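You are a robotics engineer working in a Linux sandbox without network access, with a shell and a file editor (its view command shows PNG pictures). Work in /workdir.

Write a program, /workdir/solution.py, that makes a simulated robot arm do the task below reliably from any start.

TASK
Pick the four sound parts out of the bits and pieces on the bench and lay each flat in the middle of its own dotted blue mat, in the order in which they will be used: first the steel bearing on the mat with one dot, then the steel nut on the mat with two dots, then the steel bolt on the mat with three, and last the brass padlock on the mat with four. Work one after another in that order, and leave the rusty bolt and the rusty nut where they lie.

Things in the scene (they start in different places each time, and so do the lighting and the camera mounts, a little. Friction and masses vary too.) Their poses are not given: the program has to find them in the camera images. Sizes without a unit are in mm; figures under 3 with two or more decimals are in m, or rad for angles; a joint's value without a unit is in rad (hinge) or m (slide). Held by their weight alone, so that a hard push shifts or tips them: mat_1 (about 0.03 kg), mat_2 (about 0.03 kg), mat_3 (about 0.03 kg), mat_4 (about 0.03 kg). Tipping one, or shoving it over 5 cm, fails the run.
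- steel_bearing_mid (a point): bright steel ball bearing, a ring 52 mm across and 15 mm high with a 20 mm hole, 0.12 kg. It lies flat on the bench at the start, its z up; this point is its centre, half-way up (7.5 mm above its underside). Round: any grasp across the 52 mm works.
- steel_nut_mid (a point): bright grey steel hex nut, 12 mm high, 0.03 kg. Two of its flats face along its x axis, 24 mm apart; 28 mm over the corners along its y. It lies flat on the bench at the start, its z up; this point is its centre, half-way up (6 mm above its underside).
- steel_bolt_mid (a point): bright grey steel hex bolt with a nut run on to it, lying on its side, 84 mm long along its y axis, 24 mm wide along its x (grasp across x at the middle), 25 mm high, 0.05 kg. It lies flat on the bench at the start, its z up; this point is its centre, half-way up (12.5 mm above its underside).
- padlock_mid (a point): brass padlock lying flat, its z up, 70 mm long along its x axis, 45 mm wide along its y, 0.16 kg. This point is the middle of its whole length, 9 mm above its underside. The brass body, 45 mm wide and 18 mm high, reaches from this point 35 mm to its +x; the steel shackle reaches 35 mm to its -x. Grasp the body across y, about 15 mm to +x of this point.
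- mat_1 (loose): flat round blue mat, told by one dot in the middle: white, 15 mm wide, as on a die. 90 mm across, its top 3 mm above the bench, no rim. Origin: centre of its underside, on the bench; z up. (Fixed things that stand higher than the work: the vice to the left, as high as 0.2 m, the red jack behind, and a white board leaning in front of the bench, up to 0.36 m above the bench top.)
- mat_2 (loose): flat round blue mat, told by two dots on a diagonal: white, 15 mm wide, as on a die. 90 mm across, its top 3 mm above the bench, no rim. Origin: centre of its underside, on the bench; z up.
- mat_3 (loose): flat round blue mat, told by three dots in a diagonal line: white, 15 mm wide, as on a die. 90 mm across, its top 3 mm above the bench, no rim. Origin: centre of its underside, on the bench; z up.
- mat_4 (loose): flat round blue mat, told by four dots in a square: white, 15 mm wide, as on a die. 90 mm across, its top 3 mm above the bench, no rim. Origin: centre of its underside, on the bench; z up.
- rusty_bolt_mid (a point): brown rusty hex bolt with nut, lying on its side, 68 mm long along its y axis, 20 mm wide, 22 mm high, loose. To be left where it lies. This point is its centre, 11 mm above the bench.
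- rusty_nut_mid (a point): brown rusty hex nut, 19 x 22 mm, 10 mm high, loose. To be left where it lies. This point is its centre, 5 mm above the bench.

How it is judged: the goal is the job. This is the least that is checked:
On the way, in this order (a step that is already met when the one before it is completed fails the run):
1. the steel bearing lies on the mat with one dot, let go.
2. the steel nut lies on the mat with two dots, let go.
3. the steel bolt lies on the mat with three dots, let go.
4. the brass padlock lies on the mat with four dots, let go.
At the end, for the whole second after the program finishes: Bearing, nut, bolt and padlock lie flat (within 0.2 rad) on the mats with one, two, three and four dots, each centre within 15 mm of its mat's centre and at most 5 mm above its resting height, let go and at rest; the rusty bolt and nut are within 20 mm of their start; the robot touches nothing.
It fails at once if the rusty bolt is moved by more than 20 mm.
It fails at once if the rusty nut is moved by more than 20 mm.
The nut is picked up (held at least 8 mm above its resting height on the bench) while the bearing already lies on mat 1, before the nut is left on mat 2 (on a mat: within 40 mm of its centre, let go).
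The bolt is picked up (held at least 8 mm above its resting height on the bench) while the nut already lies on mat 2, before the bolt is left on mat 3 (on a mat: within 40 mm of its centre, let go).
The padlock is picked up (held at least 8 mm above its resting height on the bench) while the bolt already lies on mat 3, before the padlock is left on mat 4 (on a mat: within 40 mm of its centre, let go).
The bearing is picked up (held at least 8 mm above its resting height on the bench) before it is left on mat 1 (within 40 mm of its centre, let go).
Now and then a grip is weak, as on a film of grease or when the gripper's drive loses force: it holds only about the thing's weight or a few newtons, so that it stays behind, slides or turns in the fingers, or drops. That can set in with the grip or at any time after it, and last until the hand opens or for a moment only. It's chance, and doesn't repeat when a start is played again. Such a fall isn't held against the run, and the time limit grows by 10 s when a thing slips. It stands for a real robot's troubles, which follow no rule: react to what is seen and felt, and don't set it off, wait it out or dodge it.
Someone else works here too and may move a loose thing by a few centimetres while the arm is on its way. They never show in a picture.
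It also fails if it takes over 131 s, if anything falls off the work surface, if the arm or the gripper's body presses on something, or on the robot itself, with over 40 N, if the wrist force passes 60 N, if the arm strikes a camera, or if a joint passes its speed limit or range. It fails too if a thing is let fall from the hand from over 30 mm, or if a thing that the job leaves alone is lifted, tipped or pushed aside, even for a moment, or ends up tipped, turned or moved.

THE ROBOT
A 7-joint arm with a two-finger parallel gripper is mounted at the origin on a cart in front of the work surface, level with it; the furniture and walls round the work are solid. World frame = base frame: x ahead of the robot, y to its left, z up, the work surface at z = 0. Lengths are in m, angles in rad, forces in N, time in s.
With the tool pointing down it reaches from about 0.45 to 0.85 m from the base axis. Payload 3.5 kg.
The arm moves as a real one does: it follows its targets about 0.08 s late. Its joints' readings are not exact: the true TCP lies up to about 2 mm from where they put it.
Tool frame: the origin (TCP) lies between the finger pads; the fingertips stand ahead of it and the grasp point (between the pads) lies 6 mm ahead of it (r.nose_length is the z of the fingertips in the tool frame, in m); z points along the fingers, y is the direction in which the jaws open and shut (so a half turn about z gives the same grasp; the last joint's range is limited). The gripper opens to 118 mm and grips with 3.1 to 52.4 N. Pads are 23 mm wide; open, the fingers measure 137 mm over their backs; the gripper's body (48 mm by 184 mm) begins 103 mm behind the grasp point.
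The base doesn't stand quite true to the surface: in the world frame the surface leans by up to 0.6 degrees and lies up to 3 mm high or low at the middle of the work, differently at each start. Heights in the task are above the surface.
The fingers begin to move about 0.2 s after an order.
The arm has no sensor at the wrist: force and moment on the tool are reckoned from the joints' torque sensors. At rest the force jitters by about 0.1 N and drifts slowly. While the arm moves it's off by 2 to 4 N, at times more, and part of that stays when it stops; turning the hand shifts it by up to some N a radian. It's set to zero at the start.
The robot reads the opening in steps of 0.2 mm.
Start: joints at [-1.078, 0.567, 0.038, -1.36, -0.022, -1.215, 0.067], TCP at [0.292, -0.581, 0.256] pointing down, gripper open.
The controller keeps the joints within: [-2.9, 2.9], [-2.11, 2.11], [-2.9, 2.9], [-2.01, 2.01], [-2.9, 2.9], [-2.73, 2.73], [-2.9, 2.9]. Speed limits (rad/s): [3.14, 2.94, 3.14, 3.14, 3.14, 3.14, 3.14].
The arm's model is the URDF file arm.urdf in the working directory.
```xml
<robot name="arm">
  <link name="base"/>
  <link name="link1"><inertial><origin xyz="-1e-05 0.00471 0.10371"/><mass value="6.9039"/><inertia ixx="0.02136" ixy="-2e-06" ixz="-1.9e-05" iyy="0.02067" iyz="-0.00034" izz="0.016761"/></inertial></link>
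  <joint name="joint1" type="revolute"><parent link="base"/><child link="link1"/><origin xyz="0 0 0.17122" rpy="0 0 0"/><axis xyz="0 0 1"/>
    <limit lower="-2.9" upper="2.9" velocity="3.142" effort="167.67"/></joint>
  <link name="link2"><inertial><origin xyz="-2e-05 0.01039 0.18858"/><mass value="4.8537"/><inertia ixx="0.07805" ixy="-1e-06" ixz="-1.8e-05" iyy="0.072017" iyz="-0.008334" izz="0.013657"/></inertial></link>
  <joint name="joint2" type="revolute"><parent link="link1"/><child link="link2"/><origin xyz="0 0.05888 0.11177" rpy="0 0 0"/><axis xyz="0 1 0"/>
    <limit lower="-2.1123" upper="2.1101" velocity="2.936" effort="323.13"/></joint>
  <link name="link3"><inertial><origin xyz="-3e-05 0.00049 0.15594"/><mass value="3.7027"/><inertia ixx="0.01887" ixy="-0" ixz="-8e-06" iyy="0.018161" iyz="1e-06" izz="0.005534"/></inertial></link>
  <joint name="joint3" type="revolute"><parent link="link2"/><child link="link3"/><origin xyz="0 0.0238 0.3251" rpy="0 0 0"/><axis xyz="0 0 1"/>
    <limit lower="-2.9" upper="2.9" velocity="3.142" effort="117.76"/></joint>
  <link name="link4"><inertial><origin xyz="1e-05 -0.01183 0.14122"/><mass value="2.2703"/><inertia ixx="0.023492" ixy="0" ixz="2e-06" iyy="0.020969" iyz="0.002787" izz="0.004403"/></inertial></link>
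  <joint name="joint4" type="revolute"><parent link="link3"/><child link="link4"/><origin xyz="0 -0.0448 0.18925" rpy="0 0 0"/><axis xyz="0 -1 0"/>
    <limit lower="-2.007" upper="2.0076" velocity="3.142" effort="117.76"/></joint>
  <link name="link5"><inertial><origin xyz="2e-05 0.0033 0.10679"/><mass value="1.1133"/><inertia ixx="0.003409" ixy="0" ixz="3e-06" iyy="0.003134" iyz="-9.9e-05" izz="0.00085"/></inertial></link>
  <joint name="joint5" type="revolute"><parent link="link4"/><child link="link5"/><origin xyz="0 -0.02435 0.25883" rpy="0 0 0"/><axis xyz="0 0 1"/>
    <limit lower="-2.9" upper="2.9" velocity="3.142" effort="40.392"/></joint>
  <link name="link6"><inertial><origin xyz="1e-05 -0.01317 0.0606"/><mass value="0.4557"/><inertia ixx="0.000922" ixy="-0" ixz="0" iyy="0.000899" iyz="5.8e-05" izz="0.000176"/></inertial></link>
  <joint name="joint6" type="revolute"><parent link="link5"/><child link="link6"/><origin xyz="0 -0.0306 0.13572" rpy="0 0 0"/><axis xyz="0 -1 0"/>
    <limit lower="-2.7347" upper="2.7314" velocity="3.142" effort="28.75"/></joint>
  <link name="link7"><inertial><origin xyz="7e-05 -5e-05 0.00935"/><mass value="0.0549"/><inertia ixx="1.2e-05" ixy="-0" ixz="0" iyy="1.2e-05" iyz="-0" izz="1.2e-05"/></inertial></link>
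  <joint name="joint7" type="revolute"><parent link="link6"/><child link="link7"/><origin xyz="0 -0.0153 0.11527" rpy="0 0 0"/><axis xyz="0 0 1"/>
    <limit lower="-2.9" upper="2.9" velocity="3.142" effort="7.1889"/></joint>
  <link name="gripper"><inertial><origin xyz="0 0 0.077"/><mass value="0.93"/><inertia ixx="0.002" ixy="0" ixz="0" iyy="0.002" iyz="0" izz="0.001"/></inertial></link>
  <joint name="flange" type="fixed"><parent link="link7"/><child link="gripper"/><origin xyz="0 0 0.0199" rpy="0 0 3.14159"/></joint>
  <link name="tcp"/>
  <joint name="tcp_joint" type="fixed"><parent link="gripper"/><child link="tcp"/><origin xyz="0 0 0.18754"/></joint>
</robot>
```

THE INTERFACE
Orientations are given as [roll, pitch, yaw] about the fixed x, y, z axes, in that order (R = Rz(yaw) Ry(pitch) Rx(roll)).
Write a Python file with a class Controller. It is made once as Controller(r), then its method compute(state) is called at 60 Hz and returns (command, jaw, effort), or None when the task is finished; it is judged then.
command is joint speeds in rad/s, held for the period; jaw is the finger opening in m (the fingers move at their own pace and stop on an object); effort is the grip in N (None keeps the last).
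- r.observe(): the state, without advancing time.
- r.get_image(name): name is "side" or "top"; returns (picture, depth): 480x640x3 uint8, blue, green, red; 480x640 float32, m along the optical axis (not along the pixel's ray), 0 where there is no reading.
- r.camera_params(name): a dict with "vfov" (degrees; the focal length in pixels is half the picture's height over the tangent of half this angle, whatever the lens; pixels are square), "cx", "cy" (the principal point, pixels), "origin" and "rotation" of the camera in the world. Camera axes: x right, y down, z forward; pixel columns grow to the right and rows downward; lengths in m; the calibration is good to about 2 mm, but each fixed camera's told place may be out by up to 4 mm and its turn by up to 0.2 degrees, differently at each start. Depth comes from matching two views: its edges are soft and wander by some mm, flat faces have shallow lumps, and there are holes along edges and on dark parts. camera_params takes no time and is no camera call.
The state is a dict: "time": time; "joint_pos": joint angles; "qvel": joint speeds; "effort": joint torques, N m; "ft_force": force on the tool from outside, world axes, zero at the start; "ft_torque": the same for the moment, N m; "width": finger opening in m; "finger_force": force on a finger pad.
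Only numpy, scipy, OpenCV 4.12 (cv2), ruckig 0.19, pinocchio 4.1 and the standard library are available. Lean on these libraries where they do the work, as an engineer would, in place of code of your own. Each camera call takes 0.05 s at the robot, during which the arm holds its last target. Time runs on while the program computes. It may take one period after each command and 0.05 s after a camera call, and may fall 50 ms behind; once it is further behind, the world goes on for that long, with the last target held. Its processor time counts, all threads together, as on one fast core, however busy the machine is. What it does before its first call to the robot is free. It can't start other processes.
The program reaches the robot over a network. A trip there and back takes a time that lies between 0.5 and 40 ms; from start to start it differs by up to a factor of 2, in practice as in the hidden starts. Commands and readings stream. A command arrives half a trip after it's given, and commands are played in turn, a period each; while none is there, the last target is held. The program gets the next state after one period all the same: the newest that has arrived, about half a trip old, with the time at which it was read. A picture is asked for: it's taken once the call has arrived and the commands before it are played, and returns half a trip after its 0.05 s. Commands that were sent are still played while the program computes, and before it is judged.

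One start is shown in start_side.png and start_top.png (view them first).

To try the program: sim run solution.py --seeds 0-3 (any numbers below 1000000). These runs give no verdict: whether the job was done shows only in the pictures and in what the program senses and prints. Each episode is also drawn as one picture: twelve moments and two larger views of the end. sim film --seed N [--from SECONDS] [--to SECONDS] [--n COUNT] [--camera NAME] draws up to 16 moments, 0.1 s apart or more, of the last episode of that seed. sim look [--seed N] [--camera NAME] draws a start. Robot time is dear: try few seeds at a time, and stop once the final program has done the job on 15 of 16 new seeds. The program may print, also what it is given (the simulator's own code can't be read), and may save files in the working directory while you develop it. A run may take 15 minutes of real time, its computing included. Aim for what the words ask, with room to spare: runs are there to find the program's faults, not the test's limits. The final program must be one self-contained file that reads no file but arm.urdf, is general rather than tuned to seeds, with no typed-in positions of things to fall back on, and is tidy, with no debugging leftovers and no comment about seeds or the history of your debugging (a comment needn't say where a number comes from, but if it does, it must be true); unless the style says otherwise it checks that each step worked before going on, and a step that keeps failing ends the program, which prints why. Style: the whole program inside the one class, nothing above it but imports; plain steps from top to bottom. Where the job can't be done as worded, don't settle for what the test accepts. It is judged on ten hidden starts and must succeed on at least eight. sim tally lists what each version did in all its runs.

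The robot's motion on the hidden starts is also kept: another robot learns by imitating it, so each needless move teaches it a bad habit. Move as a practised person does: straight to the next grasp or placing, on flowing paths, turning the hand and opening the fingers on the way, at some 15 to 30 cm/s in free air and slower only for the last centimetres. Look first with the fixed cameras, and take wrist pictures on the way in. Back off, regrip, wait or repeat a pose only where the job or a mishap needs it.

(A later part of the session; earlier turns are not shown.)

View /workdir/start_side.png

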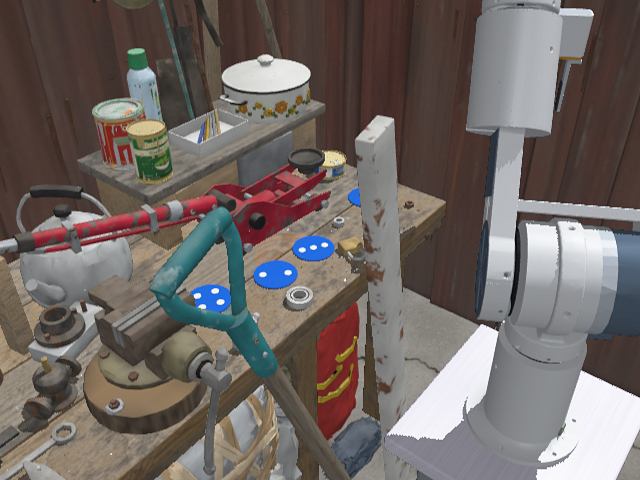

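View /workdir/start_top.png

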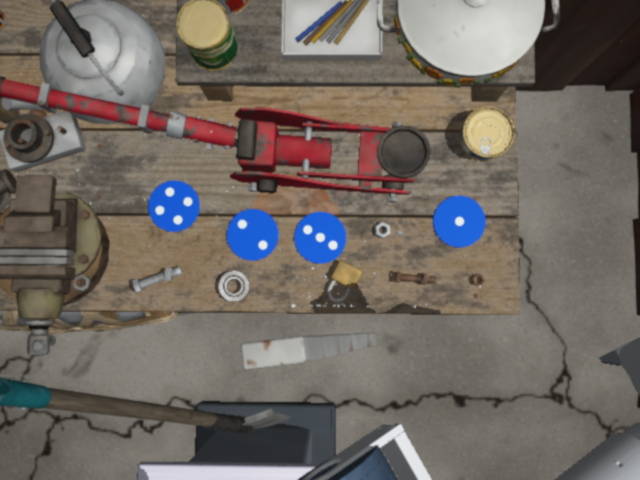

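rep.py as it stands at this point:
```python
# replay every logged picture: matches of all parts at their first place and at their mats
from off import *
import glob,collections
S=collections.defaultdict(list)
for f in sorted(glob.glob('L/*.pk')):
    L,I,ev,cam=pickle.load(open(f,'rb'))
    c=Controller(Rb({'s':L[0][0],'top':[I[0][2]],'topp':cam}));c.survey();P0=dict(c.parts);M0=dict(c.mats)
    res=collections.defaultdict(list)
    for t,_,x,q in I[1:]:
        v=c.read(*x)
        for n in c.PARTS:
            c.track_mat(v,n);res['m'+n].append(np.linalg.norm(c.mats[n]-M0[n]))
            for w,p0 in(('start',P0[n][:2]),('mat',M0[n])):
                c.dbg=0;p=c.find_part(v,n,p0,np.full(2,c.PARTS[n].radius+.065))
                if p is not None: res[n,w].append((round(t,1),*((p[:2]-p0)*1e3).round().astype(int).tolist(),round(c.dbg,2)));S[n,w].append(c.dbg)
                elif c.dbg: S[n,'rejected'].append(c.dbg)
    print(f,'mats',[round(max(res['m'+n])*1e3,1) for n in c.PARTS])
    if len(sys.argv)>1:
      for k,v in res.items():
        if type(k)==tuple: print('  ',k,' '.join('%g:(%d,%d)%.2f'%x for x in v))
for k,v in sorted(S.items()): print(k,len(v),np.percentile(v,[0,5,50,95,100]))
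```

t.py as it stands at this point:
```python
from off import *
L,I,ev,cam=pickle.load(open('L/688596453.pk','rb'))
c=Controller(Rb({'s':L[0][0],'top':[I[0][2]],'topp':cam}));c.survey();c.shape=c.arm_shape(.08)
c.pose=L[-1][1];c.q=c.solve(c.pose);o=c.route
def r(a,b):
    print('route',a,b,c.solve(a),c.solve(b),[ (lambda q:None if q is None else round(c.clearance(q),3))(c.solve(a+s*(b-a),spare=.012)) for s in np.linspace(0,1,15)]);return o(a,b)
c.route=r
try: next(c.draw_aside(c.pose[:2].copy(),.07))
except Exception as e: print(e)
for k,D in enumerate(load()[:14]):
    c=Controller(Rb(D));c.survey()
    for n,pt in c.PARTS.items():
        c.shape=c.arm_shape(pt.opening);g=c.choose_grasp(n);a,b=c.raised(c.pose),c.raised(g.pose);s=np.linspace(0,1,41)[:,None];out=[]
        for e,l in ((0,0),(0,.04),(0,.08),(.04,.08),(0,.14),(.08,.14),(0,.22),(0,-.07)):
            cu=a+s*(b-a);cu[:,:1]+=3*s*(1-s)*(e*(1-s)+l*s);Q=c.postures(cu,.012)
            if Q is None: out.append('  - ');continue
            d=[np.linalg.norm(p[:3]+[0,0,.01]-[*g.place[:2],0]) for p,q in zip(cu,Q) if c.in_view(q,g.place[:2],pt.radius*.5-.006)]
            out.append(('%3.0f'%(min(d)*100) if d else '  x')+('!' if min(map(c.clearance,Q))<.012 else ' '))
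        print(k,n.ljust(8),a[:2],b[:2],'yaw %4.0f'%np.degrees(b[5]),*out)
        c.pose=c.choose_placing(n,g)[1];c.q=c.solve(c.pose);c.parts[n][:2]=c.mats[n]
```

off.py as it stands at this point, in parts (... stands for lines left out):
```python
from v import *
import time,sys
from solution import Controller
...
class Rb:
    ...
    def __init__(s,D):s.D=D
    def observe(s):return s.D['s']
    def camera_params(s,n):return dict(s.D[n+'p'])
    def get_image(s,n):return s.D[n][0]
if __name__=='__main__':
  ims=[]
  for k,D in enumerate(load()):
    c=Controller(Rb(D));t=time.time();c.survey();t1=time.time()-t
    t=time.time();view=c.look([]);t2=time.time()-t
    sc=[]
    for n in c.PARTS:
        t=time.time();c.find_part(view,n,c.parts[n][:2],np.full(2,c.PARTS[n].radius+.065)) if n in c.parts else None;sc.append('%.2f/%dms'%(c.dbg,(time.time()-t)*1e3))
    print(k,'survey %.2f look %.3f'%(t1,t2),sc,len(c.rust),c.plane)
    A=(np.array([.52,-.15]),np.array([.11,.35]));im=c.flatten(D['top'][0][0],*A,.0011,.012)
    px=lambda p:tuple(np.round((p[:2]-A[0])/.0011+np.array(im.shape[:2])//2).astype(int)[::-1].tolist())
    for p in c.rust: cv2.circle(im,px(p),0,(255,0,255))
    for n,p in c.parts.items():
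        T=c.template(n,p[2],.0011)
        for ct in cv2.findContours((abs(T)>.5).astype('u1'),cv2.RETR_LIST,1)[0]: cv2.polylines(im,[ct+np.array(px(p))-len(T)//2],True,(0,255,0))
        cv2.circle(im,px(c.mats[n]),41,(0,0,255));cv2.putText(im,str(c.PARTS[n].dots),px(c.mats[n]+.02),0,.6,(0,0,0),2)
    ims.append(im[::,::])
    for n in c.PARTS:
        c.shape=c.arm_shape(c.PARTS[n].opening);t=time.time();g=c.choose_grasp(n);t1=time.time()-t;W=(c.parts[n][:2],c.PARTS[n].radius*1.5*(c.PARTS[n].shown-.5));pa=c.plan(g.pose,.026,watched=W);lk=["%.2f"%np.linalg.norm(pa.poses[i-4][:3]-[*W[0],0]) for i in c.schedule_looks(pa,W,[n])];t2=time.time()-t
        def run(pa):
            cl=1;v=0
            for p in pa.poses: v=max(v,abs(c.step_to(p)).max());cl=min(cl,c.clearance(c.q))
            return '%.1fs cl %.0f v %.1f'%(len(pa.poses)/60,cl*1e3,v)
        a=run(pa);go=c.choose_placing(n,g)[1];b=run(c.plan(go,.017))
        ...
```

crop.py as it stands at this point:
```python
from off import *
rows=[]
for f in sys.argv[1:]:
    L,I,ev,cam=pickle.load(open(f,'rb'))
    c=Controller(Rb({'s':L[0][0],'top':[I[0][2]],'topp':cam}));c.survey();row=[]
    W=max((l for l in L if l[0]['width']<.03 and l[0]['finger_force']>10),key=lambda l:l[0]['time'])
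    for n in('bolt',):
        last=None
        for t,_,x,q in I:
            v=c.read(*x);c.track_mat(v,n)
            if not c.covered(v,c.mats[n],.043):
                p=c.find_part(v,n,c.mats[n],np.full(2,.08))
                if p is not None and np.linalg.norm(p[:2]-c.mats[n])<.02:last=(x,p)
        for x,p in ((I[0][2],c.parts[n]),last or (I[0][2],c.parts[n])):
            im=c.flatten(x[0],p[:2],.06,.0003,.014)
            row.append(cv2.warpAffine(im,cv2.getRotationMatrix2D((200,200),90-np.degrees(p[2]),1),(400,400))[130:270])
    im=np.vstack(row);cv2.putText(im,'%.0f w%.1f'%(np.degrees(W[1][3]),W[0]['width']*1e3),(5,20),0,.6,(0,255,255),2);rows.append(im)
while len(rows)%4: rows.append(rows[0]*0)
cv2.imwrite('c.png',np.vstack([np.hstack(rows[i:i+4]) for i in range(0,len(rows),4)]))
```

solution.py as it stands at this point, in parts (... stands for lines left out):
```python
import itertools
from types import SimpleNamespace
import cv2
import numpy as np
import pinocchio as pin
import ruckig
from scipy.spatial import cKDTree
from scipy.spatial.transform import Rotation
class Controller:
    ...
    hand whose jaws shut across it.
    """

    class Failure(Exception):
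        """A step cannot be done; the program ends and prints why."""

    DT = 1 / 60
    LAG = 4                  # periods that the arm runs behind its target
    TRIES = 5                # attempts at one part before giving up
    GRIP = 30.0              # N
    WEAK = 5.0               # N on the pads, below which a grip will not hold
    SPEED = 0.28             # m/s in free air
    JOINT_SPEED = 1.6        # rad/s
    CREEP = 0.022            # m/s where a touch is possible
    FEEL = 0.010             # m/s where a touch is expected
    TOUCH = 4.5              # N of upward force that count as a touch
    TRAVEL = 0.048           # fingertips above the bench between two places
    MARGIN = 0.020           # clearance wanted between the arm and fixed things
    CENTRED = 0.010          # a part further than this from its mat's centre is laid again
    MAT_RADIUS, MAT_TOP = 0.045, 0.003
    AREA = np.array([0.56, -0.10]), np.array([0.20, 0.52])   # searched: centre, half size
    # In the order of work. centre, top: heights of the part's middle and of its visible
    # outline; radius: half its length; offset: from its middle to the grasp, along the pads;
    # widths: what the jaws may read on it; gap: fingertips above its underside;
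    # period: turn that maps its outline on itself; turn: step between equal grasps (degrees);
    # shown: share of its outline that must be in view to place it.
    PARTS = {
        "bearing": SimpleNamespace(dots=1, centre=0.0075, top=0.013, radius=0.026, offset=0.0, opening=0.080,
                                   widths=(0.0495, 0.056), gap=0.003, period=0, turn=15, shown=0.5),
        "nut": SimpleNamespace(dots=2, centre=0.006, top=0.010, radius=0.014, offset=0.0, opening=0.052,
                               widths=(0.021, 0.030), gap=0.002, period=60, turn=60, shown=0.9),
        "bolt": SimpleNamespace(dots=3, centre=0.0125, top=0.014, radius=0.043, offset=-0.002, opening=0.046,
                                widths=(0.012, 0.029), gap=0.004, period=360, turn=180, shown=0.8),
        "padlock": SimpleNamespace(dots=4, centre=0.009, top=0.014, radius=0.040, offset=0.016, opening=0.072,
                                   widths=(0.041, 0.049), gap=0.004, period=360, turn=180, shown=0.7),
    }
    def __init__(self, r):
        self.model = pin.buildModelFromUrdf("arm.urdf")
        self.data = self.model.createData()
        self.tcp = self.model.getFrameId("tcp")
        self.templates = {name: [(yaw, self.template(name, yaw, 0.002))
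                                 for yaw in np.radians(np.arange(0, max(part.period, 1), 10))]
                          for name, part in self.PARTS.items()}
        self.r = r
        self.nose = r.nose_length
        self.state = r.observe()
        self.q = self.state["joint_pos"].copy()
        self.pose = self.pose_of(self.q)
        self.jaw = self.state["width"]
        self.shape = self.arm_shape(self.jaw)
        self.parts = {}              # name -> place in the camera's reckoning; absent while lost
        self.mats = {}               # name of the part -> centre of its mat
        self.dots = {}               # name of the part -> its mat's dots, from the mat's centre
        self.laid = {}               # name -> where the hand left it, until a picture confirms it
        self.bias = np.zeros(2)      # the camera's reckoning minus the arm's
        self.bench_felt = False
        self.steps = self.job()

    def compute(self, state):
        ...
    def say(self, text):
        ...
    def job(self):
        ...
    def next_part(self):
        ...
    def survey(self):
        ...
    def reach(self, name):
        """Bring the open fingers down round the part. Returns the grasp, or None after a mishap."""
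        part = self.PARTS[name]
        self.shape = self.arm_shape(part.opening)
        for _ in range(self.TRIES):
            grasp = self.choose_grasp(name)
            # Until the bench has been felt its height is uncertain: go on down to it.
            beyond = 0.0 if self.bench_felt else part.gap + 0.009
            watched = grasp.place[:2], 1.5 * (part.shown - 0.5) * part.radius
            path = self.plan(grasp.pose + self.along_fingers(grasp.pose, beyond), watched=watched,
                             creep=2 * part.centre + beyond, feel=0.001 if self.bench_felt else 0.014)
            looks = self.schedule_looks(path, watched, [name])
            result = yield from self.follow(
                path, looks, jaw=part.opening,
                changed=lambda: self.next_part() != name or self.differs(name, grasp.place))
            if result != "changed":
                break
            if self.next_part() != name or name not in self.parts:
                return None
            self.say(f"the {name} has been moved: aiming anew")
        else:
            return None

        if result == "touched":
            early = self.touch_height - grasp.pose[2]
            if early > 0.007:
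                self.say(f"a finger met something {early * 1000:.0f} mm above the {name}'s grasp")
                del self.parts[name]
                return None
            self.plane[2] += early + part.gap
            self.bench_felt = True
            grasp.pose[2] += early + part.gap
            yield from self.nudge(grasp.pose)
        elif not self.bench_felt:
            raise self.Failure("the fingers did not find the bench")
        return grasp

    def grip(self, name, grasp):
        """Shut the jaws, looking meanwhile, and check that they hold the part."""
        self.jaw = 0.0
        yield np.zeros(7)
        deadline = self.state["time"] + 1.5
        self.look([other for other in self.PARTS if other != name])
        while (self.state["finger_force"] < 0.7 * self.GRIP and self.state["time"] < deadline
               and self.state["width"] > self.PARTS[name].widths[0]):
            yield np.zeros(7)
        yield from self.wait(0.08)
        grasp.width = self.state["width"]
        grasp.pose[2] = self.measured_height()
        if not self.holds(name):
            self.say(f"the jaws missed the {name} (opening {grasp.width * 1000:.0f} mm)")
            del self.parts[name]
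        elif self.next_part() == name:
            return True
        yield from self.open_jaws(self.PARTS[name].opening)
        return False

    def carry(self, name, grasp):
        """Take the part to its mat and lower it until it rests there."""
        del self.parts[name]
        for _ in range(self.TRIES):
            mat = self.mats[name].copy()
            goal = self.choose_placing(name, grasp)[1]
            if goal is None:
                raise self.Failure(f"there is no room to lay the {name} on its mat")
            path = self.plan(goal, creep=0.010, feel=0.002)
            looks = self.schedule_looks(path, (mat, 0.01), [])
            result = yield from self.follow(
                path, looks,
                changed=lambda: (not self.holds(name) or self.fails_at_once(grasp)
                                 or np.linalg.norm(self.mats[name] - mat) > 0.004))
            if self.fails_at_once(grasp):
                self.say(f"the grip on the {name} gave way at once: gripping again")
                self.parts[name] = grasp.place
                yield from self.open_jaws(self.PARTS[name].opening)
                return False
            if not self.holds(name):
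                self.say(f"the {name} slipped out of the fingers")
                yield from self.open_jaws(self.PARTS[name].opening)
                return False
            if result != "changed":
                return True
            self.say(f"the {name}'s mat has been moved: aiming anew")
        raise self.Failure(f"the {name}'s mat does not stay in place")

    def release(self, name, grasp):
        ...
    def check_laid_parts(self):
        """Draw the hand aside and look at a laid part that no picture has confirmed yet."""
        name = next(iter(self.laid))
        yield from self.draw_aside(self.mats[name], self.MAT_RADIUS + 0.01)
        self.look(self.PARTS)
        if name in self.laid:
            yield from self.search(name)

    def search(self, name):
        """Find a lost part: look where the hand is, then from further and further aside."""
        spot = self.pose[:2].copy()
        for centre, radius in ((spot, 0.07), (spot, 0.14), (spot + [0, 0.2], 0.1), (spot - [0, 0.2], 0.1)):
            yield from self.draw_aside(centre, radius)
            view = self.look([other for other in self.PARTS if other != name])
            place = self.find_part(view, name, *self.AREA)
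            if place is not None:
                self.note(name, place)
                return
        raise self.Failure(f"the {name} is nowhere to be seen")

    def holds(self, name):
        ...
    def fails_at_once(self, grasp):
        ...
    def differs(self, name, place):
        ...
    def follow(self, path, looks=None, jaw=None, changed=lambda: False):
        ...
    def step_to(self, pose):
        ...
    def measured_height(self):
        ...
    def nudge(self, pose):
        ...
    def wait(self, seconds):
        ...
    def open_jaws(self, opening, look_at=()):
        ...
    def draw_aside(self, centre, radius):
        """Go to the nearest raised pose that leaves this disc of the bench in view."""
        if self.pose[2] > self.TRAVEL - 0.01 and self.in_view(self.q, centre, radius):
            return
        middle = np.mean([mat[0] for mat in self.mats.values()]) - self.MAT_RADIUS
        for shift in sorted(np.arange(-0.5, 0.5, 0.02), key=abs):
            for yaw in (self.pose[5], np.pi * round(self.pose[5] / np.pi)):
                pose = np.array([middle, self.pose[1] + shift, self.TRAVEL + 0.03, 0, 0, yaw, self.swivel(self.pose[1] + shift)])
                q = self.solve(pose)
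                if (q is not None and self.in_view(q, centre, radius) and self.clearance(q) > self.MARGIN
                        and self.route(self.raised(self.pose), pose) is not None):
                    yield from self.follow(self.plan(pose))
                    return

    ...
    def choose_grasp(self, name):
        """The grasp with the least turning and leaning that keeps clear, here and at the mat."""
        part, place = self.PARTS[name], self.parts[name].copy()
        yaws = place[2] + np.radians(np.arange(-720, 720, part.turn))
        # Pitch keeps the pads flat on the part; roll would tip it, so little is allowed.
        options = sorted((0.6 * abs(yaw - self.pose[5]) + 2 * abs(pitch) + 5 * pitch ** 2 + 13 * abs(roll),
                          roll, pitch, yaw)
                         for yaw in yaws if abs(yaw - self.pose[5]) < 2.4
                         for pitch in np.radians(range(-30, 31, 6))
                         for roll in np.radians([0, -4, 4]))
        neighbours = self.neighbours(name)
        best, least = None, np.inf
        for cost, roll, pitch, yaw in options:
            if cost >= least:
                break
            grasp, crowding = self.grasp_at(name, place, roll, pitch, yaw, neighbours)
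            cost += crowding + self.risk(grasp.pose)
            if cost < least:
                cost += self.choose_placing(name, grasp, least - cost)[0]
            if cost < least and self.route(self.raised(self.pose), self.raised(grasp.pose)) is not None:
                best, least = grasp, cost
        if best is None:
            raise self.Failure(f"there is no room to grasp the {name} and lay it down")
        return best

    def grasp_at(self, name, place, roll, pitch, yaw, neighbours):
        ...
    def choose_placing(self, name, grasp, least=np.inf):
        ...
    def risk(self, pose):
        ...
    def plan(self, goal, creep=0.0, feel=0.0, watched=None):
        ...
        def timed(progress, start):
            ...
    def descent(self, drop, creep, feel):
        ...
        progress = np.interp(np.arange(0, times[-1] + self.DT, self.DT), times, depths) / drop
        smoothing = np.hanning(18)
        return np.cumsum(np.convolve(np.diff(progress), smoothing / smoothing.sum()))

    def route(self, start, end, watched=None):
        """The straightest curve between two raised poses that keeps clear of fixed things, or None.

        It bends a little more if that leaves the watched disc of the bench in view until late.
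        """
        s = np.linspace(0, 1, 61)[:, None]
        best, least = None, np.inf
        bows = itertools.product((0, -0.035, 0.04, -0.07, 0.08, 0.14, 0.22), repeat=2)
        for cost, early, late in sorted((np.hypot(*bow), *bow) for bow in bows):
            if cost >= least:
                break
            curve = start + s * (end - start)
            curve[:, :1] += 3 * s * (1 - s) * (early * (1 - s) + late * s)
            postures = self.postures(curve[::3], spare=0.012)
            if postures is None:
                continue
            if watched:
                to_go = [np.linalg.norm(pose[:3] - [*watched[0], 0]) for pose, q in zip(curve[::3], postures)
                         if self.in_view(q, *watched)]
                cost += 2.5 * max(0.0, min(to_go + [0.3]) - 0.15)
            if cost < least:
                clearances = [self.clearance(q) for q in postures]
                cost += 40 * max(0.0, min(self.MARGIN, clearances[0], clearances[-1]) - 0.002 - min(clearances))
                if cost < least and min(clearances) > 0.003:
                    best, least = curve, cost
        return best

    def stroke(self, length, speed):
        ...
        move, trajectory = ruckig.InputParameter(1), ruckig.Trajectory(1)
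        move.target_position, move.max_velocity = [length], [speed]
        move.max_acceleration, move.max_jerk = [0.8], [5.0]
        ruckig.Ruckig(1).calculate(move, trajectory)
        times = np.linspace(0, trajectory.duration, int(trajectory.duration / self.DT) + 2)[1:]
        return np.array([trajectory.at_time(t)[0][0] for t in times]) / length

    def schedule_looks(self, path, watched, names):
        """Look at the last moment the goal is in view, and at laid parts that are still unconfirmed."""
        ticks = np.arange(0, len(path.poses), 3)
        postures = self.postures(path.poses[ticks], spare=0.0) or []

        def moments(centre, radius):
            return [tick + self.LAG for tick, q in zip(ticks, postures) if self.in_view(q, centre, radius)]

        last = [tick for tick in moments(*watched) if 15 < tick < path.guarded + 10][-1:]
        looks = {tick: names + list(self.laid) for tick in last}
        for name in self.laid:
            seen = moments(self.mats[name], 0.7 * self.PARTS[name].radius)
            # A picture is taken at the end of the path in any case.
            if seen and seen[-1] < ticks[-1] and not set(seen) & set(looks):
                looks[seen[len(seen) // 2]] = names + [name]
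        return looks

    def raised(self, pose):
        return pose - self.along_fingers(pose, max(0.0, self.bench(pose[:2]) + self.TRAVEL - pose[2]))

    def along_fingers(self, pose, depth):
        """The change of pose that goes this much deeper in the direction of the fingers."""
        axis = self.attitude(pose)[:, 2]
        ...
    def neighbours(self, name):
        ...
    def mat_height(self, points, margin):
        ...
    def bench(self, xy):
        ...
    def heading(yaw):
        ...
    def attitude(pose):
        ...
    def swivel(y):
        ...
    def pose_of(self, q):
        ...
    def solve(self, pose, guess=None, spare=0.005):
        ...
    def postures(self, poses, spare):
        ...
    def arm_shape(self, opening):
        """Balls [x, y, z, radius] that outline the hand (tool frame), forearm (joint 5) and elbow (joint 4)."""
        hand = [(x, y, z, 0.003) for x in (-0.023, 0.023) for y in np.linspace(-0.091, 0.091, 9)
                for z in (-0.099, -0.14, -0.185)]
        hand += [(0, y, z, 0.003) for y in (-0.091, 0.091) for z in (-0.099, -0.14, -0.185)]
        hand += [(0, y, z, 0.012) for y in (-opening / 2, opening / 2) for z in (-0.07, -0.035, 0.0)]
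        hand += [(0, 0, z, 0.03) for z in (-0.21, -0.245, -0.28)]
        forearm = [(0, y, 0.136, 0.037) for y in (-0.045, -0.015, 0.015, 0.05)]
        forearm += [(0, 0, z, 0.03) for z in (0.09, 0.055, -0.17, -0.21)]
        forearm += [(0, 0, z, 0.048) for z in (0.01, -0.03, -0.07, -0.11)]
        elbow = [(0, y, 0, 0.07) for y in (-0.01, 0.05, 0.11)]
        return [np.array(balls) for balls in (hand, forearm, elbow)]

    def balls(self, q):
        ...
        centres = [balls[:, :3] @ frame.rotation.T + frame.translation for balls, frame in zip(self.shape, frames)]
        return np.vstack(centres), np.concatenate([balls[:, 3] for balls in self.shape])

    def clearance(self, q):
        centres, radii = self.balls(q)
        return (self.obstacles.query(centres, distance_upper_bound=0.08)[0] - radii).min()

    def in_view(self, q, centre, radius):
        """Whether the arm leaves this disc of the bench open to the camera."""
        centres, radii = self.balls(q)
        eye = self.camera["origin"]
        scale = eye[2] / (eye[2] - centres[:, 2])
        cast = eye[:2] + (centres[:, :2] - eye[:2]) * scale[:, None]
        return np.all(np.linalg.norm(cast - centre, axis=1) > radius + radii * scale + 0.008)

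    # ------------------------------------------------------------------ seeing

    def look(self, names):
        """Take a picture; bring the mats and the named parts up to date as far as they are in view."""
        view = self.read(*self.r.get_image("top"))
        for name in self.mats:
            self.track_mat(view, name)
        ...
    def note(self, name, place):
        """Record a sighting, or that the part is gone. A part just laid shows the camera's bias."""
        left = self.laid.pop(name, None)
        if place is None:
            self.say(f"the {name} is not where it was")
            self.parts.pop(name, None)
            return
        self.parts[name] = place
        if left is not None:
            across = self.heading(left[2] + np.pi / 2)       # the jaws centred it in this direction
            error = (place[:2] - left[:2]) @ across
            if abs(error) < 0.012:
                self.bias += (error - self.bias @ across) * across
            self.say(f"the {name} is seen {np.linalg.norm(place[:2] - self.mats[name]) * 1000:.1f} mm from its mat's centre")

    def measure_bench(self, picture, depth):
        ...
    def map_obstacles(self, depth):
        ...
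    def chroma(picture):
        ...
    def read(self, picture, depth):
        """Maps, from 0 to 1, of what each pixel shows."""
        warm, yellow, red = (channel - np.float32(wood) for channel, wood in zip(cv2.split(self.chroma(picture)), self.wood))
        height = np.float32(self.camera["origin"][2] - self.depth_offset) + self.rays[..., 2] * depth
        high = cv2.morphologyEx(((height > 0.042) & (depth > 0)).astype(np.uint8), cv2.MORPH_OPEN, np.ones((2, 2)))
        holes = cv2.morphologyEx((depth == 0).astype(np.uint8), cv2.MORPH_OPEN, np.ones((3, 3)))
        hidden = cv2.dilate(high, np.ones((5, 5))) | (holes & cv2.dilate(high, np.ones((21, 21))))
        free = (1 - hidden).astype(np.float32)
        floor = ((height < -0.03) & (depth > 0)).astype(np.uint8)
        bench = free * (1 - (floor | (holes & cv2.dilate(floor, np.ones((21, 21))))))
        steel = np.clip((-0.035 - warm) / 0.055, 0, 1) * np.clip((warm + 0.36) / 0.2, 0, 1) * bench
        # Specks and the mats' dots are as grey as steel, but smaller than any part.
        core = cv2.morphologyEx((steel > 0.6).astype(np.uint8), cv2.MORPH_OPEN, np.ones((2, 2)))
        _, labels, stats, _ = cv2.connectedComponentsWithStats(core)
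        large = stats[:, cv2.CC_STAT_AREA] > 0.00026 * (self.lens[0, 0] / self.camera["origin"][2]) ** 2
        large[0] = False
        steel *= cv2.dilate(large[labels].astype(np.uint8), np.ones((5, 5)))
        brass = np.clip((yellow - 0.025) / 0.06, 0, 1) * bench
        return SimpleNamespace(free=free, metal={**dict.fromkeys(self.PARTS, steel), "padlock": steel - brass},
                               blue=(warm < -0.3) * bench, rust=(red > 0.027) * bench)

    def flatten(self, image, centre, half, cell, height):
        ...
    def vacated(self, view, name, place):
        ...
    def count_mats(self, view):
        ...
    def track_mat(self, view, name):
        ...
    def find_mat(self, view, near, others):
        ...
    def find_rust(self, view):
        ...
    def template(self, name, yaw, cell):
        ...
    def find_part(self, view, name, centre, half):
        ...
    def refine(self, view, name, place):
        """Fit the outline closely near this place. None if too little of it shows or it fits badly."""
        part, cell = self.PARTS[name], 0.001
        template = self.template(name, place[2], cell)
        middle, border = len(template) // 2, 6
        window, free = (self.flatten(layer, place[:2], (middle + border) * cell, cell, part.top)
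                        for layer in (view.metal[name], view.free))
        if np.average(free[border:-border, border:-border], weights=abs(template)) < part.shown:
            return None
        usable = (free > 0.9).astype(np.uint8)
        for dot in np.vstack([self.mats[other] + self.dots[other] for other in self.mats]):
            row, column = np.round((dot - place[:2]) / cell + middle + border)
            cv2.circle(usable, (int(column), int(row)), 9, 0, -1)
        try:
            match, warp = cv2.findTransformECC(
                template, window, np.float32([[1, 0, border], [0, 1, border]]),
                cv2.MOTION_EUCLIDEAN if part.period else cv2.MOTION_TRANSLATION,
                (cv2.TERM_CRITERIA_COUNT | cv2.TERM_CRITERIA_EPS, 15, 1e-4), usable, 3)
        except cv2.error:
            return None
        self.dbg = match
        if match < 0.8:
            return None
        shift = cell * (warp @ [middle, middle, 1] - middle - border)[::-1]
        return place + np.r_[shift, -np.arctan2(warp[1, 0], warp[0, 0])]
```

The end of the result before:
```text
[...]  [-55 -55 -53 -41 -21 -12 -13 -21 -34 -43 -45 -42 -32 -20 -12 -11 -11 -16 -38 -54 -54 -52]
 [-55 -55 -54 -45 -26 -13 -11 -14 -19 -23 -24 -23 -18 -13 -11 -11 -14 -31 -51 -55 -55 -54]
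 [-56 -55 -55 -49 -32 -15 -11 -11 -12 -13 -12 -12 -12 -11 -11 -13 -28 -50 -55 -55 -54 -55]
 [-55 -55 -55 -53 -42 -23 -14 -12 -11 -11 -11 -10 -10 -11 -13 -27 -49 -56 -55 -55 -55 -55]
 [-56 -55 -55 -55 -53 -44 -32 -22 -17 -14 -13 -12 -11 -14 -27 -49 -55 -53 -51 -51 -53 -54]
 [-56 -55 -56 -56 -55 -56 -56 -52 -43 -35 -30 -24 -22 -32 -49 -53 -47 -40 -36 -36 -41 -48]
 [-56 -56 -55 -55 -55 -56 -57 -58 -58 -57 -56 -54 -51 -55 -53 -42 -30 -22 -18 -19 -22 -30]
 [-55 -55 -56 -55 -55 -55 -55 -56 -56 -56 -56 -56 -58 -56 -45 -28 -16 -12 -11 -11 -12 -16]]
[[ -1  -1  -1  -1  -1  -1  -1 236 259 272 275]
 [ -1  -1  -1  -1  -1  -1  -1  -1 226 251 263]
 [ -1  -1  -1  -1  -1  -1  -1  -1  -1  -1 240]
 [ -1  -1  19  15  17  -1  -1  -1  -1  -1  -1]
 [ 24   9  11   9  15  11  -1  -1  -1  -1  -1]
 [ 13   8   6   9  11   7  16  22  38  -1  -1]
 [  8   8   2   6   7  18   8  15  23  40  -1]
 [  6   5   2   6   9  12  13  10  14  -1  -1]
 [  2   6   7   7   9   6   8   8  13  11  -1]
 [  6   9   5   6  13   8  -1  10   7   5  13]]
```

```bash
cd /workdir; python3 - <<'E'
s=open('solution.py').read()
def rep(a,b,n=1):
    global s
    assert s.count(a)==n,(a,s.count(a))
    s=s.replace(a,b)
def between(a,b,new):
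    global s
    i=s.index(a);j=s.index(b,i);s=s[:i]+new+s[j:]
rep("        # Specks and the mats' dots are as grey as steel, but smaller than any part.\n","        # Specks and the mats' dots are as grey as steel, but smaller than a part and wholly in view.\n")
rep("connectedComponentsWithStats(core)","connectedComponentsWithStats(core | hidden)")
rep("turn=15, shown=0.5","turn=15, shown=0.3")
rep("if np.average(free[border:-border, border:-border], weights=abs(template)) < part.shown:","shown = np.average(free[border:-border, border:-border], weights=abs(template))\n        if shown < part.shown:")
rep("if match < 0.8:","if match < 0.97 - 0.17 * shown:          # the less of it shows, the better it must fit")
rep("watched = grasp.place[:2], 1.5 * (part.shown - 0.5) * part.radius","watched = grasp.place[:2], part.radius")
rep("(mat, 0.01)","(mat, 0.02)")
rep("It bends a little more if that leaves the watched disc of the bench in view until late.","It loses height early, and bends a little more if that gives a good late view of the watched disc.")
rep('''            curve = start + s * (end - start)
''','''            curve = start + s * (end - start)
            curve[:, 2:3] -= s * (1 - s) * max(0.0, start[2] - end[2])
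''')
between("                to_go = [","            if cost < least:\n                clearances",'''                cost -= 3 * max([-0.15] + [self.view_merit(pose, q, watched) for pose, q in zip(curve[::3], postures)])
''')
between("    def schedule_looks","    def raised",'''    def view_merit(self, pose, q, watched):
        """At most zero: less if the arm hides the watched disc or its surroundings, or is still far from it."""
        centre, radius = watched
        to_go = np.linalg.norm(pose[:3] - [*centre, 0])
        return min(0.0, self.open_view(q, centre) - radius - 0.025) - max(0.0, to_go - 0.17) - 0.05 * to_go

    def schedule_looks(self, path, watched, names):
        """Look at the goal late on the way in, and at laid parts that are still unconfirmed."""
        ticks = np.arange(18, min(len(path.poses), path.guarded + 10), 2)
        postures = dict(zip(ticks, self.postures(path.poses[ticks], spare=0.0) or []))
        looks = {}
        moments = [tick for tick, q in postures.items() if self.open_view(q, watched[0]) > 0]
        if moments:
            best = max(moments, key=lambda tick: self.view_merit(path.poses[tick], postures[tick], watched))
            looks[best] = names + list(self.laid)
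        for name in self.laid:
            seen = [tick for tick, q in postures.items() if self.open_view(q, self.mats[name]) > 0.7 * self.PARTS[name].radius]
            # A picture is taken at the end of the path in any case.
            if seen and seen[-1] < ticks[-1] and not set(seen) & set(looks):
                looks[seen[len(seen) // 2]] = names + [name]
        return {tick + self.LAG: wanted for tick, wanted in looks.items()}

''')
rep("LAG = 4 ","LAG = 2 ")
rep("# periods that the arm runs behind its target","# periods by which a picture shows the arm behind its target")
between("    def in_view","    # ------------------------------------------------------------------ seeing",'''    def open_view(self, q, centre):
        """Radius of the disc of the bench round this point that the arm leaves open to the camera."""
        centres, radii = self.balls(q)
        eye = self.camera["origin"]
        scale = eye[2] / (eye[2] - centres[:, 2])
        cast = eye[:2] + (centres[:, :2] - eye[:2]) * scale[:, None]
        return np.min(np.linalg.norm(cast - centre, axis=1) - radii * scale) - 0.012

''')
rep("self.in_view(self.q, centre, radius)","self.open_view(self.q, centre) > radius")
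rep("self.in_view(q, centre, radius)","self.open_view(q, centre) > radius")
rep("hand += [(0, y, z, 0.003) for y in (-0.091, 0.091) for z in (-0.099, -0.14, -0.185)]","hand += [(0, y, z, 0.003) for y in np.linspace(-0.091, 0.091, 9) for z in (-0.099, -0.14, -0.185)]")
# lost parts
rep('''        self.mats = {} ''','''        self.lost = {}               # name -> where a lost part was last known to be
        self.mats = {} ''')
rep('''above the {name}'s grasp")
                del self.parts[name]''','''above the {name}'s grasp")
                self.lost[name] = self.parts.pop(name)[:2]''')
rep(''' mm)")
            del self.parts[name]''',''' mm)")
            self.lost[name] = self.parts.pop(name)[:2]''')
rep('''slipped out of the fingers")
''','''slipped out of the fingers")
                self.lost[name] = self.pose[:2].copy()
''')
rep('''            self.parts.pop(name, None)
''','''            self.lost[name] = self.parts.pop(name)[:2]
''')
rep("spot = self.pose[:2].copy()\n","spot = self.lost.get(name, self.mats[name])\n")
rep("look where the hand is, then from","look where it was last, then from")
rep('''        if name in self.laid:
            yield from self.search(name)''','''        if name in self.laid:
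            self.lost[name] = self.mats[name]
            yield from self.search(name)''')
open('solution.py','w').write(s)
E
sed -i 's/c.PARTS\[n\].radius\*1.5\*(c.PARTS\[n\].shown-.5))/c.PARTS[n].radius)/; s/lk=\["%.2f"%np.linalg.norm(pa.poses\[i-4\]\[:3\]-\[\*W\[0\],0\])/lk=["%.2f:%.0f"%(np.linalg.norm(pa.poses[i-2][:3]-[*W[0],0]),1e3*c.open_view(c.solve(pa.poses[i-2]),W[0]))/' off.py
python3 off.py v | sed 's/np.int64//g' >o.txt;  grep bearing o.txt| cut -c1-130;  grep -v -e bearing -e survey o.txt | awk -F'cl' '{print $2}' | grep -o "\[.*\]" | tr '\n' ' '; python3 rep.py v | sed 's/np.float64//g' > o2.txt; grep "bearing', 'start" o2.txt; tail -12 o2.txt
sed -i 's/if not c.covered(v,c.mats\[n\],.043):/if c.open_view(q,c.mats[n])>.04:/' crop.py;  python3 crop.py L0/469584742.pk L0/[235]*.pk L/*.pk
```

View /workdir/c.png

```text
    bearing  [ 0.544 -0.245  0.001] [  0.   0. -45.] 3.5s cl 34 v 0.5 ['0.17:45'] | turn 0 2.2s cl 20 v 0.5 cpu 0.04 0.07
    bearing  [ 0.471 -0.304  0.002] [  0.   0. -30.] 3.2s cl 1000 v 0.6 ['0.16:57'] | turn 0 2.8s cl 39 v 0.7 cpu 0.05 0.06
    bearing  [0.452 0.118 0.002] [  0.   0. -45.] 4.6s cl 30 v 0.7 ['0.12:1'] | turn 0 2.4s cl 33 v 0.6 cpu 0.14 0.23
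    bearing  [0.454 0.004 0.005] [  0.   6. -30.] 4.1s cl 19 v 0.7 ['0.21:50'] | turn 0 2.4s cl 22 v 0.6 cpu 0.31 0.44
    bearing  [ 0.451 -0.002  0.005] [  0.   6. -30.] 4.2s cl 22 v 0.7 ['0.07:9'] | turn 0 2.1s cl 22 v 0.5 cpu 0.33 0.49
    bearing  [ 0.455 -0.412  0.004] [  0.   0. -75.] 3.0s cl 1000 v 0.6 ['0.12:51'] | turn 0 2.8s cl 25 v 0.7 cpu 0.03 0.04
    bearing  [0.461 0.122 0.003] [  0.   0. -60.] 4.7s cl 26 v 0.7 ['0.12:0'] | turn 0 2.7s cl 20 v 0.7 cpu 0.08 0.18
    bearing  [ 0.454 -0.424 -0.002] [  0.   0. -90.] 3.0s cl 1000 v 0.9 ['0.11:54'] | turn 0 2.2s cl 30 v 0.4 cpu 0.06 0.07
    bearing  [0.447 0.004 0.003] [  0.   6. -30.] 4.1s cl 17 v 0.7 ['0.06:3'] | turn -30 3.2s cl 21 v 0.7 cpu 0.33 0.46
    bearing  [ 0.467 -0.185  0.003] [0. 0. 0.] 3.6s cl 52 v 0.7 ['0.17:55'] | turn 0 2.4s cl 48 v 0.7 cpu 0.05 0.07
    bearing  [0.456 0.13  0.003] [  0.   0. -75.] 4.7s cl 18 v 0.7 ['0.28:43'] | turn -15 3.6s cl 24 v 0.7 cpu 0.17 0.27
    bearing  [ 0.458 -0.414  0.005] [  0.   0. -90.] 3.0s cl 1000 v 0.9 ['0.12:52'] | turn 0 2.2s cl 36 v 0.5 cpu 0.06 0.07
    bearing  [0.456 0.133 0.001] [  0.   0. -75.] 4.7s cl 24 v 0.7 ['0.11:2'] | turn 0 3.6s cl 17 v 0.7 cpu 0.16 0.27
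    bearing  [ 0.464 -0.309  0.003] [  0.   0. -75.] 3.2s cl 64 v 0.6 ['0.15:55'] | turn 0 2.2s cl 20 v 0.8 cpu 0.04 0.05
    bearing  [ 0.543 -0.242  0.004] [  0.   0. -60.] 3.5s cl 22 v 0.6 ['0.17:54'] | turn 0 2.2s cl 22 v 0.6 cpu 0.02 0.04
    bearing  [ 0.46  -0.002  0.005] [  0.   6. -30.] 4.1s cl 23 v 0.7 ['0.07:4'] | turn 0 2.1s cl 26 v 0.5 cpu 0.34 0.48
    bearing  [ 0.454 -0.182  0.002] [  0.   0. -60.] 3.5s cl 36 v 0.7 ['0.17:57'] | turn -30 2.6s cl 31 v 0.7 cpu 0.04 0.05
    bearing  [ 0.451 -0.413  0.001] [  0.   0. -75.] 3.0s cl 1000 v 0.6 ['0.12:51'] | turn 0 2.8s cl 19 v 0.7 cpu 0.04 0.05
    bearing  [ 0.463 -0.312  0.005] [  0.   0. -60.] 3.2s cl 59 v 0.6 ['0.14:57'] | turn 0 3.3s cl 26 v 0.7 cpu 0.02 0.03
    bearing  [ 0.451 -0.419  0.001] [  0.   0. -45.] 3.0s cl 1000 v 0.5 ['0.16:54'] | turn 0 3.7s cl 17 v 0.6 cpu 0.05 0.06
    bearing  [ 0.457 -0.009  0.003] [  0.   6. -30.] 4.1s cl 20 v 0.7 ['0.20:48'] | turn 0 2.1s cl 32 v 0.5 cpu 0.30 0.44
    bearing  [0.468 0.131 0.003] [  0.   0. -60.] 4.7s cl 26 v 0.7 ['0.28:44'] | turn 0 2.4s cl 33 v 0.6 cpu 0.08 0.20
    bearing  [ 0.459 -0.311  0.003] [  0.   0. -30.] 3.2s cl 1000 v 0.6 ['0.16:58'] | turn 0 3.3s cl 46 v 0.7 cpu 0.08 0.10
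    bearing  [ 0.458 -0.192  0.003] [  0.   0. -15.] 3.5s cl 58 v 0.7 ['0.16:54'] | turn 0 2.1s cl 25 v 0.4 cpu 0.05 0.06
['0.09:33'] ['0.22:16'] ['0.11:69'] ['0.15:39'] ['0.18:62'] [] ['0.17:37'] ['0.08:28'] ['0.10:66'] ['0.10:41'] [] ['0.17:73'] ['0.15:44'] ['0.09:25'] ['0.15:66'] ['0.07:8'] ['0.11:69'] ['0.25:3'] ['0.15:43'] ['0.23:19'] ['0.11:66'] ['0.28:34'] ['0.16:71'] ['0.11:74'] ['0.10:19'] ['0.17:71'] ['0.17:70'] ['0.18:33'] ['0.08:21'] ['0.05:0'] ['0.08:3'] ['0.13:68'] ['0.13:76'] ['0.28:34'] ['0.11:68'] ['0.17:45'] [] ['0.11:71'] ['0.12:65'] ['0.07:10'] ['0.21:61'] ['0.13:62'] [] ['0.11:16'] ['0.16:68'] ['0.16:39'] ['0.12:68'] ['0.07:6'] ['0.28:39'] ['0.14:77'] ['0.16:67'] ['0.11:10'] ['0.16:70'] ['0.17:66'] ['0.16:45'] ['0.10:31'] ['0.16:67'] ['0.16:41'] ['0.27:7'] ['0.06:0'] ['0.16:43'] ['0.17:59'] ['0.25:15'] ['0.12:44'] ['0.16:69'] [] ['0.14:46'] ['0.18:59'] ['0.17:29'] ['0.08:24'] ['0.14:72'] ['0.11:10']    ('bearing', 'start') 9:(-25,22)0.98
   ('bearing', 'start') 3.9:(9,13)1.00 6.4:(9,13)0.98 9.8:(9,12)0.98
   ('bearing', 'start') 2:(16,-8)0.99 6.4:(16,-10)0.96 6.9:(16,-10)0.98
   ('bearing', 'start') 4.1:(-17,-27)0.98 4.8:(-17,-27)0.98
   ('bearing', 'start') 3.3:(0,0)0.98
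   ('bearing', 'start') 1.9:(0,1)0.94
   ('bearing', 'start') 3.3:(-1,0)0.97 5.3:(0,0)1.00
   ('bearing', 'start') 1.6:(-20,-11)0.99 3:(-18,-11)0.89 3.8:(-18,-12)0.94
('bearing', 'start') 16 [0.888 0.927 0.977 0.996 0.997]
('bearing', 'mat') 99 [0.877 0.981 0.987 0.988 0.997]
('bearing', 'rejected') 21 [0.108 0.114 0.262 0.552 0.83 ]
('bearing', 'start') 16 [0.888 0.927 0.977 0.996 0.997]
('bolt', 'mat') 29 [0.863 0.872 0.962 0.975 0.976]
('bolt', 'rejected') 22 [-0.016 -0.016  0.566  0.739  0.74 ]
('bolt', 'start') 67 [0.874 0.942 0.985 0.989 0.99 ]
('nut', 'mat') 42 [0.974 0.981 0.988 0.992 0.992]
('nut', 'rejected') 2 [0.292 0.308 0.455 0.602 0.618]
('nut', 'start') 32 [0.982 0.983 0.991 0.996 0.996]
('padlock', 'mat') 9 [0.858 0.885 0.944 0.954 0.954]
('padlock', 'rejected') 21 [0.009 0.014 0.14  0.343 0.759]
('padlock', 'start') 89 [0.941 0.971 0.975 0.982 0.983]
```

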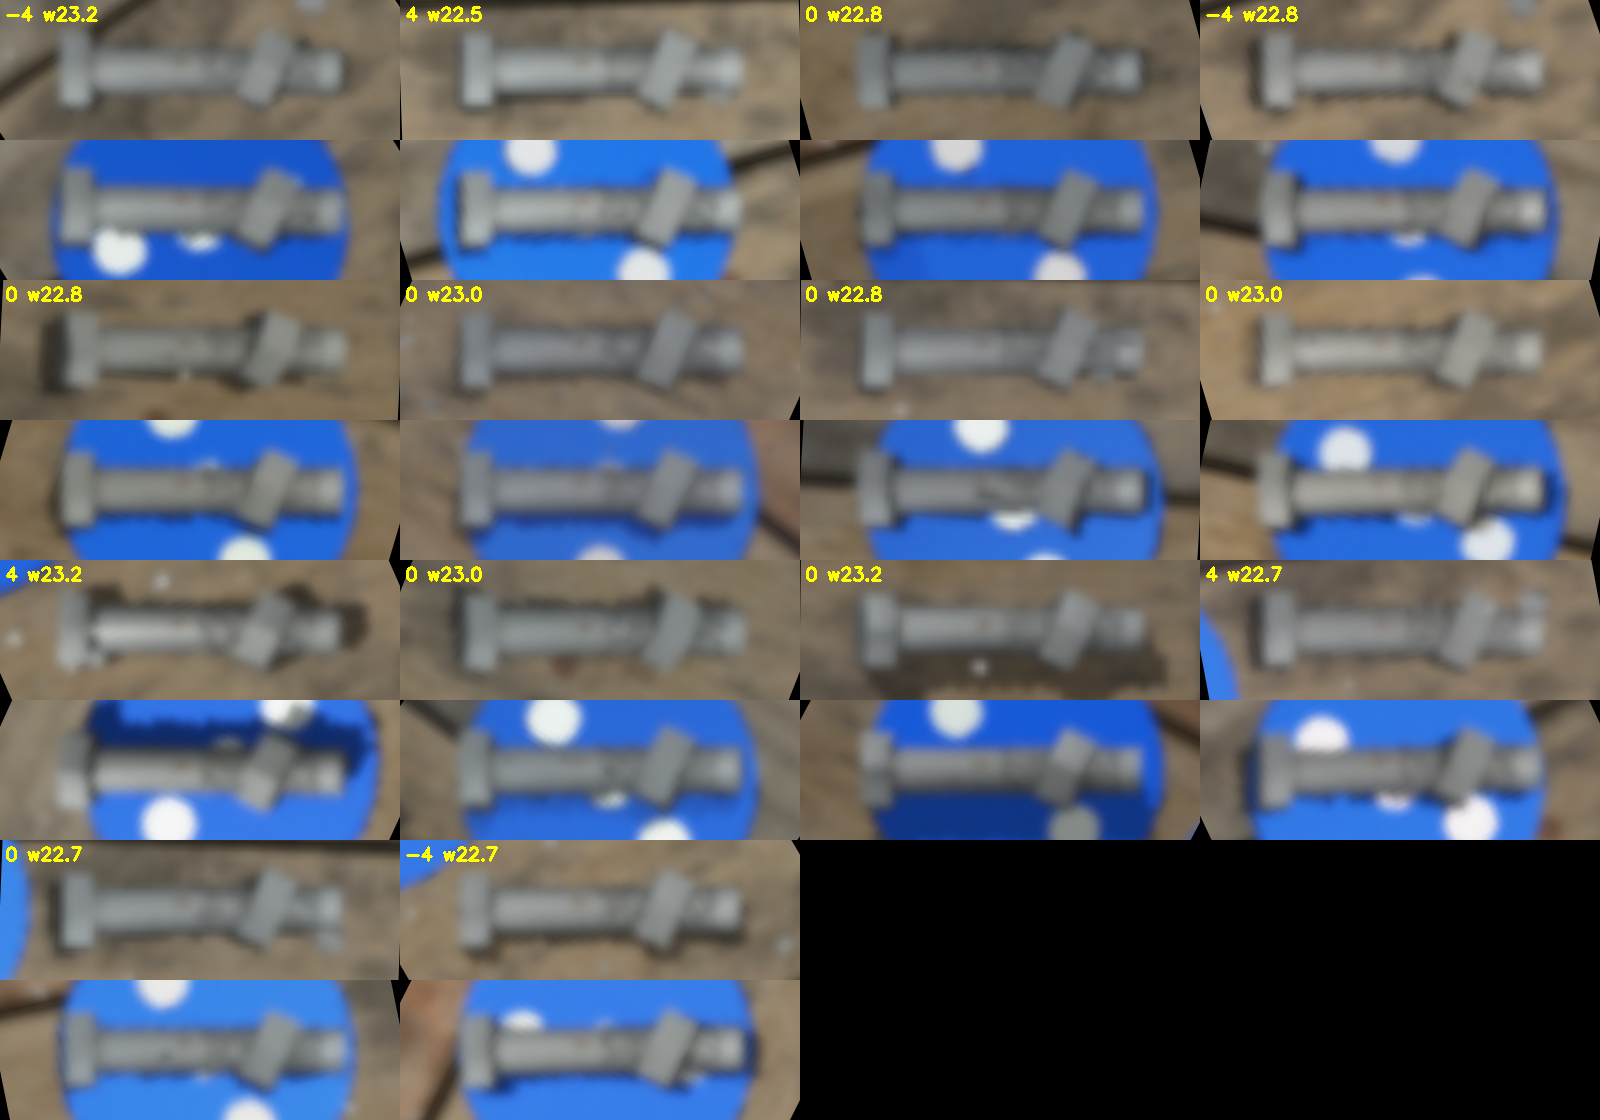

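```bash
cd /workdir; cat > t.py <<'E'
from off import *
Ds=load()
for k in (2,3,10,21):
    c=Controller(Rb(Ds[k]));c.survey();c.shape=c.arm_shape(.08);g=c.choose_grasp('bearing');a=c.pose;print(k,g.pose)
    for yaw in (0,-15,-30,-60):
        gp=g.pose.copy();gp[5]=np.radians(yaw);b=c.raised(gp);s=np.linspace(0,1,61)[:,None];out=[]
        for e,l,p in ((0,.14,2),(0,.22,2),(0,.3,2),(.04,.22,2),(.08,.2,4),(.08,.3,4),(.08,.4,4),(.14,.3,4),(.14,.4,6)):
            cu=a+s*(b-a);cu[:,2:3]-=s*(1-s)*(a[2]-b[2]);cu[:,:1]+=3*s*(1-s)*(e*(1-s)+l*s**(p-1));Q=c.postures(cu,.012)
            if Q is None: out.append('        -       ');continue
            o=max(c.open_view(q,g.place[:2]) for pp,q in zip(cu,Q) if np.linalg.norm(pp[:3]-[*g.place[:2],0])<.19)
            out.append('o%3.0f c%3.0f x%.2f |'%(o*1e3,min(map(c.clearance,Q))*1e3,cu[:,0].max()))
        print('  ',yaw,*out)
E
python3 t.py
```

```text
2 [ 0.452  0.118  0.002  0.     0.    -0.785 -0.4  ]
   0 o -6 c 23 x0.47 | o 12 c 23 x0.51 | o 31 c 23 x0.54 | o 12 c 23 x0.51 | o -1 c 23 x0.48 | o 19 c 23 x0.50 | o 42 c 23 x0.53 | o 22 c 23 x0.51 | o 25 c 23 x0.50 |
   -15 o -7 c 25 x0.47 | o 12 c 26 x0.51 | o 31 c 25 x0.54 | o 12 c 26 x0.51 | o -1 c 21 x0.48 | o 19 c 26 x0.50 | o 42 c 26 x0.53 | o 22 c 26 x0.51 | o 25 c 26 x0.50 |
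   -30 o -9 c 11 x0.47 | o 12 c 23 x0.51 | o 31 c 19 x0.54 | o 12 c 23 x0.51 | o -1 c  7 x0.48 | o 19 c 23 x0.50 | o 42 c 23 x0.53 | o 22 c 23 x0.51 | o 25 c 14 x0.50 |
   -60 o -7 c -1 x0.47 | o 12 c 24 x0.51 | o 28 c  9 x0.54 | o 12 c 34 x0.51 | o -1 c -2 x0.48 | o 19 c  1 x0.50 | o 29 c 17 x0.53 | o 22 c 16 x0.51 | o 25 c -1 x0.50 |
3 [ 0.454  0.004  0.005  0.     0.105 -0.524 -0.4  ]
   0 o  5 c 71 x0.48 | o 18 c 67 x0.51 | o 32 c 36 x0.54 | o 19 c 62 x0.52 | o 10 c 72 x0.49 | o 28 c 72 x0.51 | o 38 c 45 x0.53 | o 29 c 64 x0.51 | o 31 c 72 x0.51 |
   -15 o  6 c 50 x0.48 | o 18 c 50 x0.51 | o 30 c 30 x0.54 | o 18 c 50 x0.52 | o 12 c 50 x0.48 | o 25 c 50 x0.51 | o 34 c 37 x0.53 | o 26 c 50 x0.51 | o 31 c 50 x0.51 |
   -30 o  7 c 28 x0.48 | o 14 c 28 x0.51 | o 18 c 25 x0.54 | o 14 c 28 x0.51 | o 11 c 28 x0.48 | o 16 c 28 x0.51 | o 27 c 28 x0.53 | o 16 c 28 x0.51 | o 23 c 28 x0.51 |
   -60 o -4 c  9 x0.48 | o  4 c 11 x0.51 | o  7 c 11 x0.54 | o  4 c 11 x0.51 | o 11 c 11 x0.48 | o  5 c 11 x0.51 | o 10 c 11 x0.53 | o  6 c 11 x0.51 | o  9 c 11 x0.51 |
10 [ 0.456  0.13   0.003  0.     0.    -1.309 -0.4  ]
   0 o -4 c 10 x0.48 | o 14 c 10 x0.51 | o 35 c 10 x0.54 | o 16 c 10 x0.51 | o -1 c 10 x0.48 | o 20 c 10 x0.51 | o 37 c 10 x0.53 | o 21 c 10 x0.51 | o 27 c 10 x0.51 |
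   -15 o -8 c  8 x0.48 | o 14 c  8 x0.51 | o 35 c  8 x0.54 | o 16 c  8 x0.51 | o -1 c  8 x0.48 | o 20 c  8 x0.51 | o 37 c  8 x0.53 | o 21 c  8 x0.51 | o 27 c  8 x0.51 |
   -30 o -8 c  8 x0.48 | o 14 c 11 x0.51 | o 35 c 11 x0.54 | o 16 c 11 x0.51 | o -1 c  5 x0.48 | o 20 c 11 x0.51 | o 37 c 11 x0.53 | o 21 c 11 x0.51 | o 27 c 11 x0.51 |
   -60 o -8 c -2 x0.48 | o 14 c 20 x0.51 | o 20 c 19 x0.54 | o 16 c 24 x0.51 | o -1 c -1 x0.48 | o 20 c -1 x0.51 | o 26 c 13 x0.53 | o 20 c 13 x0.51 | o 20 c -1 x0.51 |
21 [ 0.468  0.131  0.003  0.     0.    -1.047 -0.4  ]
   0 o -7 c 16 x0.49 | o 11 c 16 x0.52 | o 26 c 16 x0.55 | o 12 c 16 x0.52 | o -5 c 16 x0.49 | o 13 c 16 x0.52 | o 37 c 16 x0.54 | o 16 c 16 x0.52 | o 19 c 16 x0.52 |
   -15 o -8 c 18 x0.49 | o 11 c 18 x0.52 | o 25 c 18 x0.55 | o 12 c 18 x0.52 | o -5 c 18 x0.49 | o 13 c 18 x0.52 | o 37 c 18 x0.54 | o 16 c 18 x0.52 | o 19 c 18 x0.52 |
   -30 o-10 c 16 x0.49 | o 11 c 16 x0.52 | o 25 c 16 x0.55 | o 12 c 16 x0.52 | o -9 c 13 x0.49 | o 13 c 16 x0.52 | o 37 c 16 x0.54 | o 16 c 16 x0.52 | o 19 c 16 x0.52 |
   -60 o -8 c -0 x0.49 | o 11 c 29 x0.52 | o 25 c 10 x0.55 | o 12 c 35 x0.52 | o -9 c -1 x0.49 | o 13 c  6 x0.52 | o 25 c 22 x0.54 | o 16 c 21 x0.52 | o 19 c  1 x0.52 |
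```

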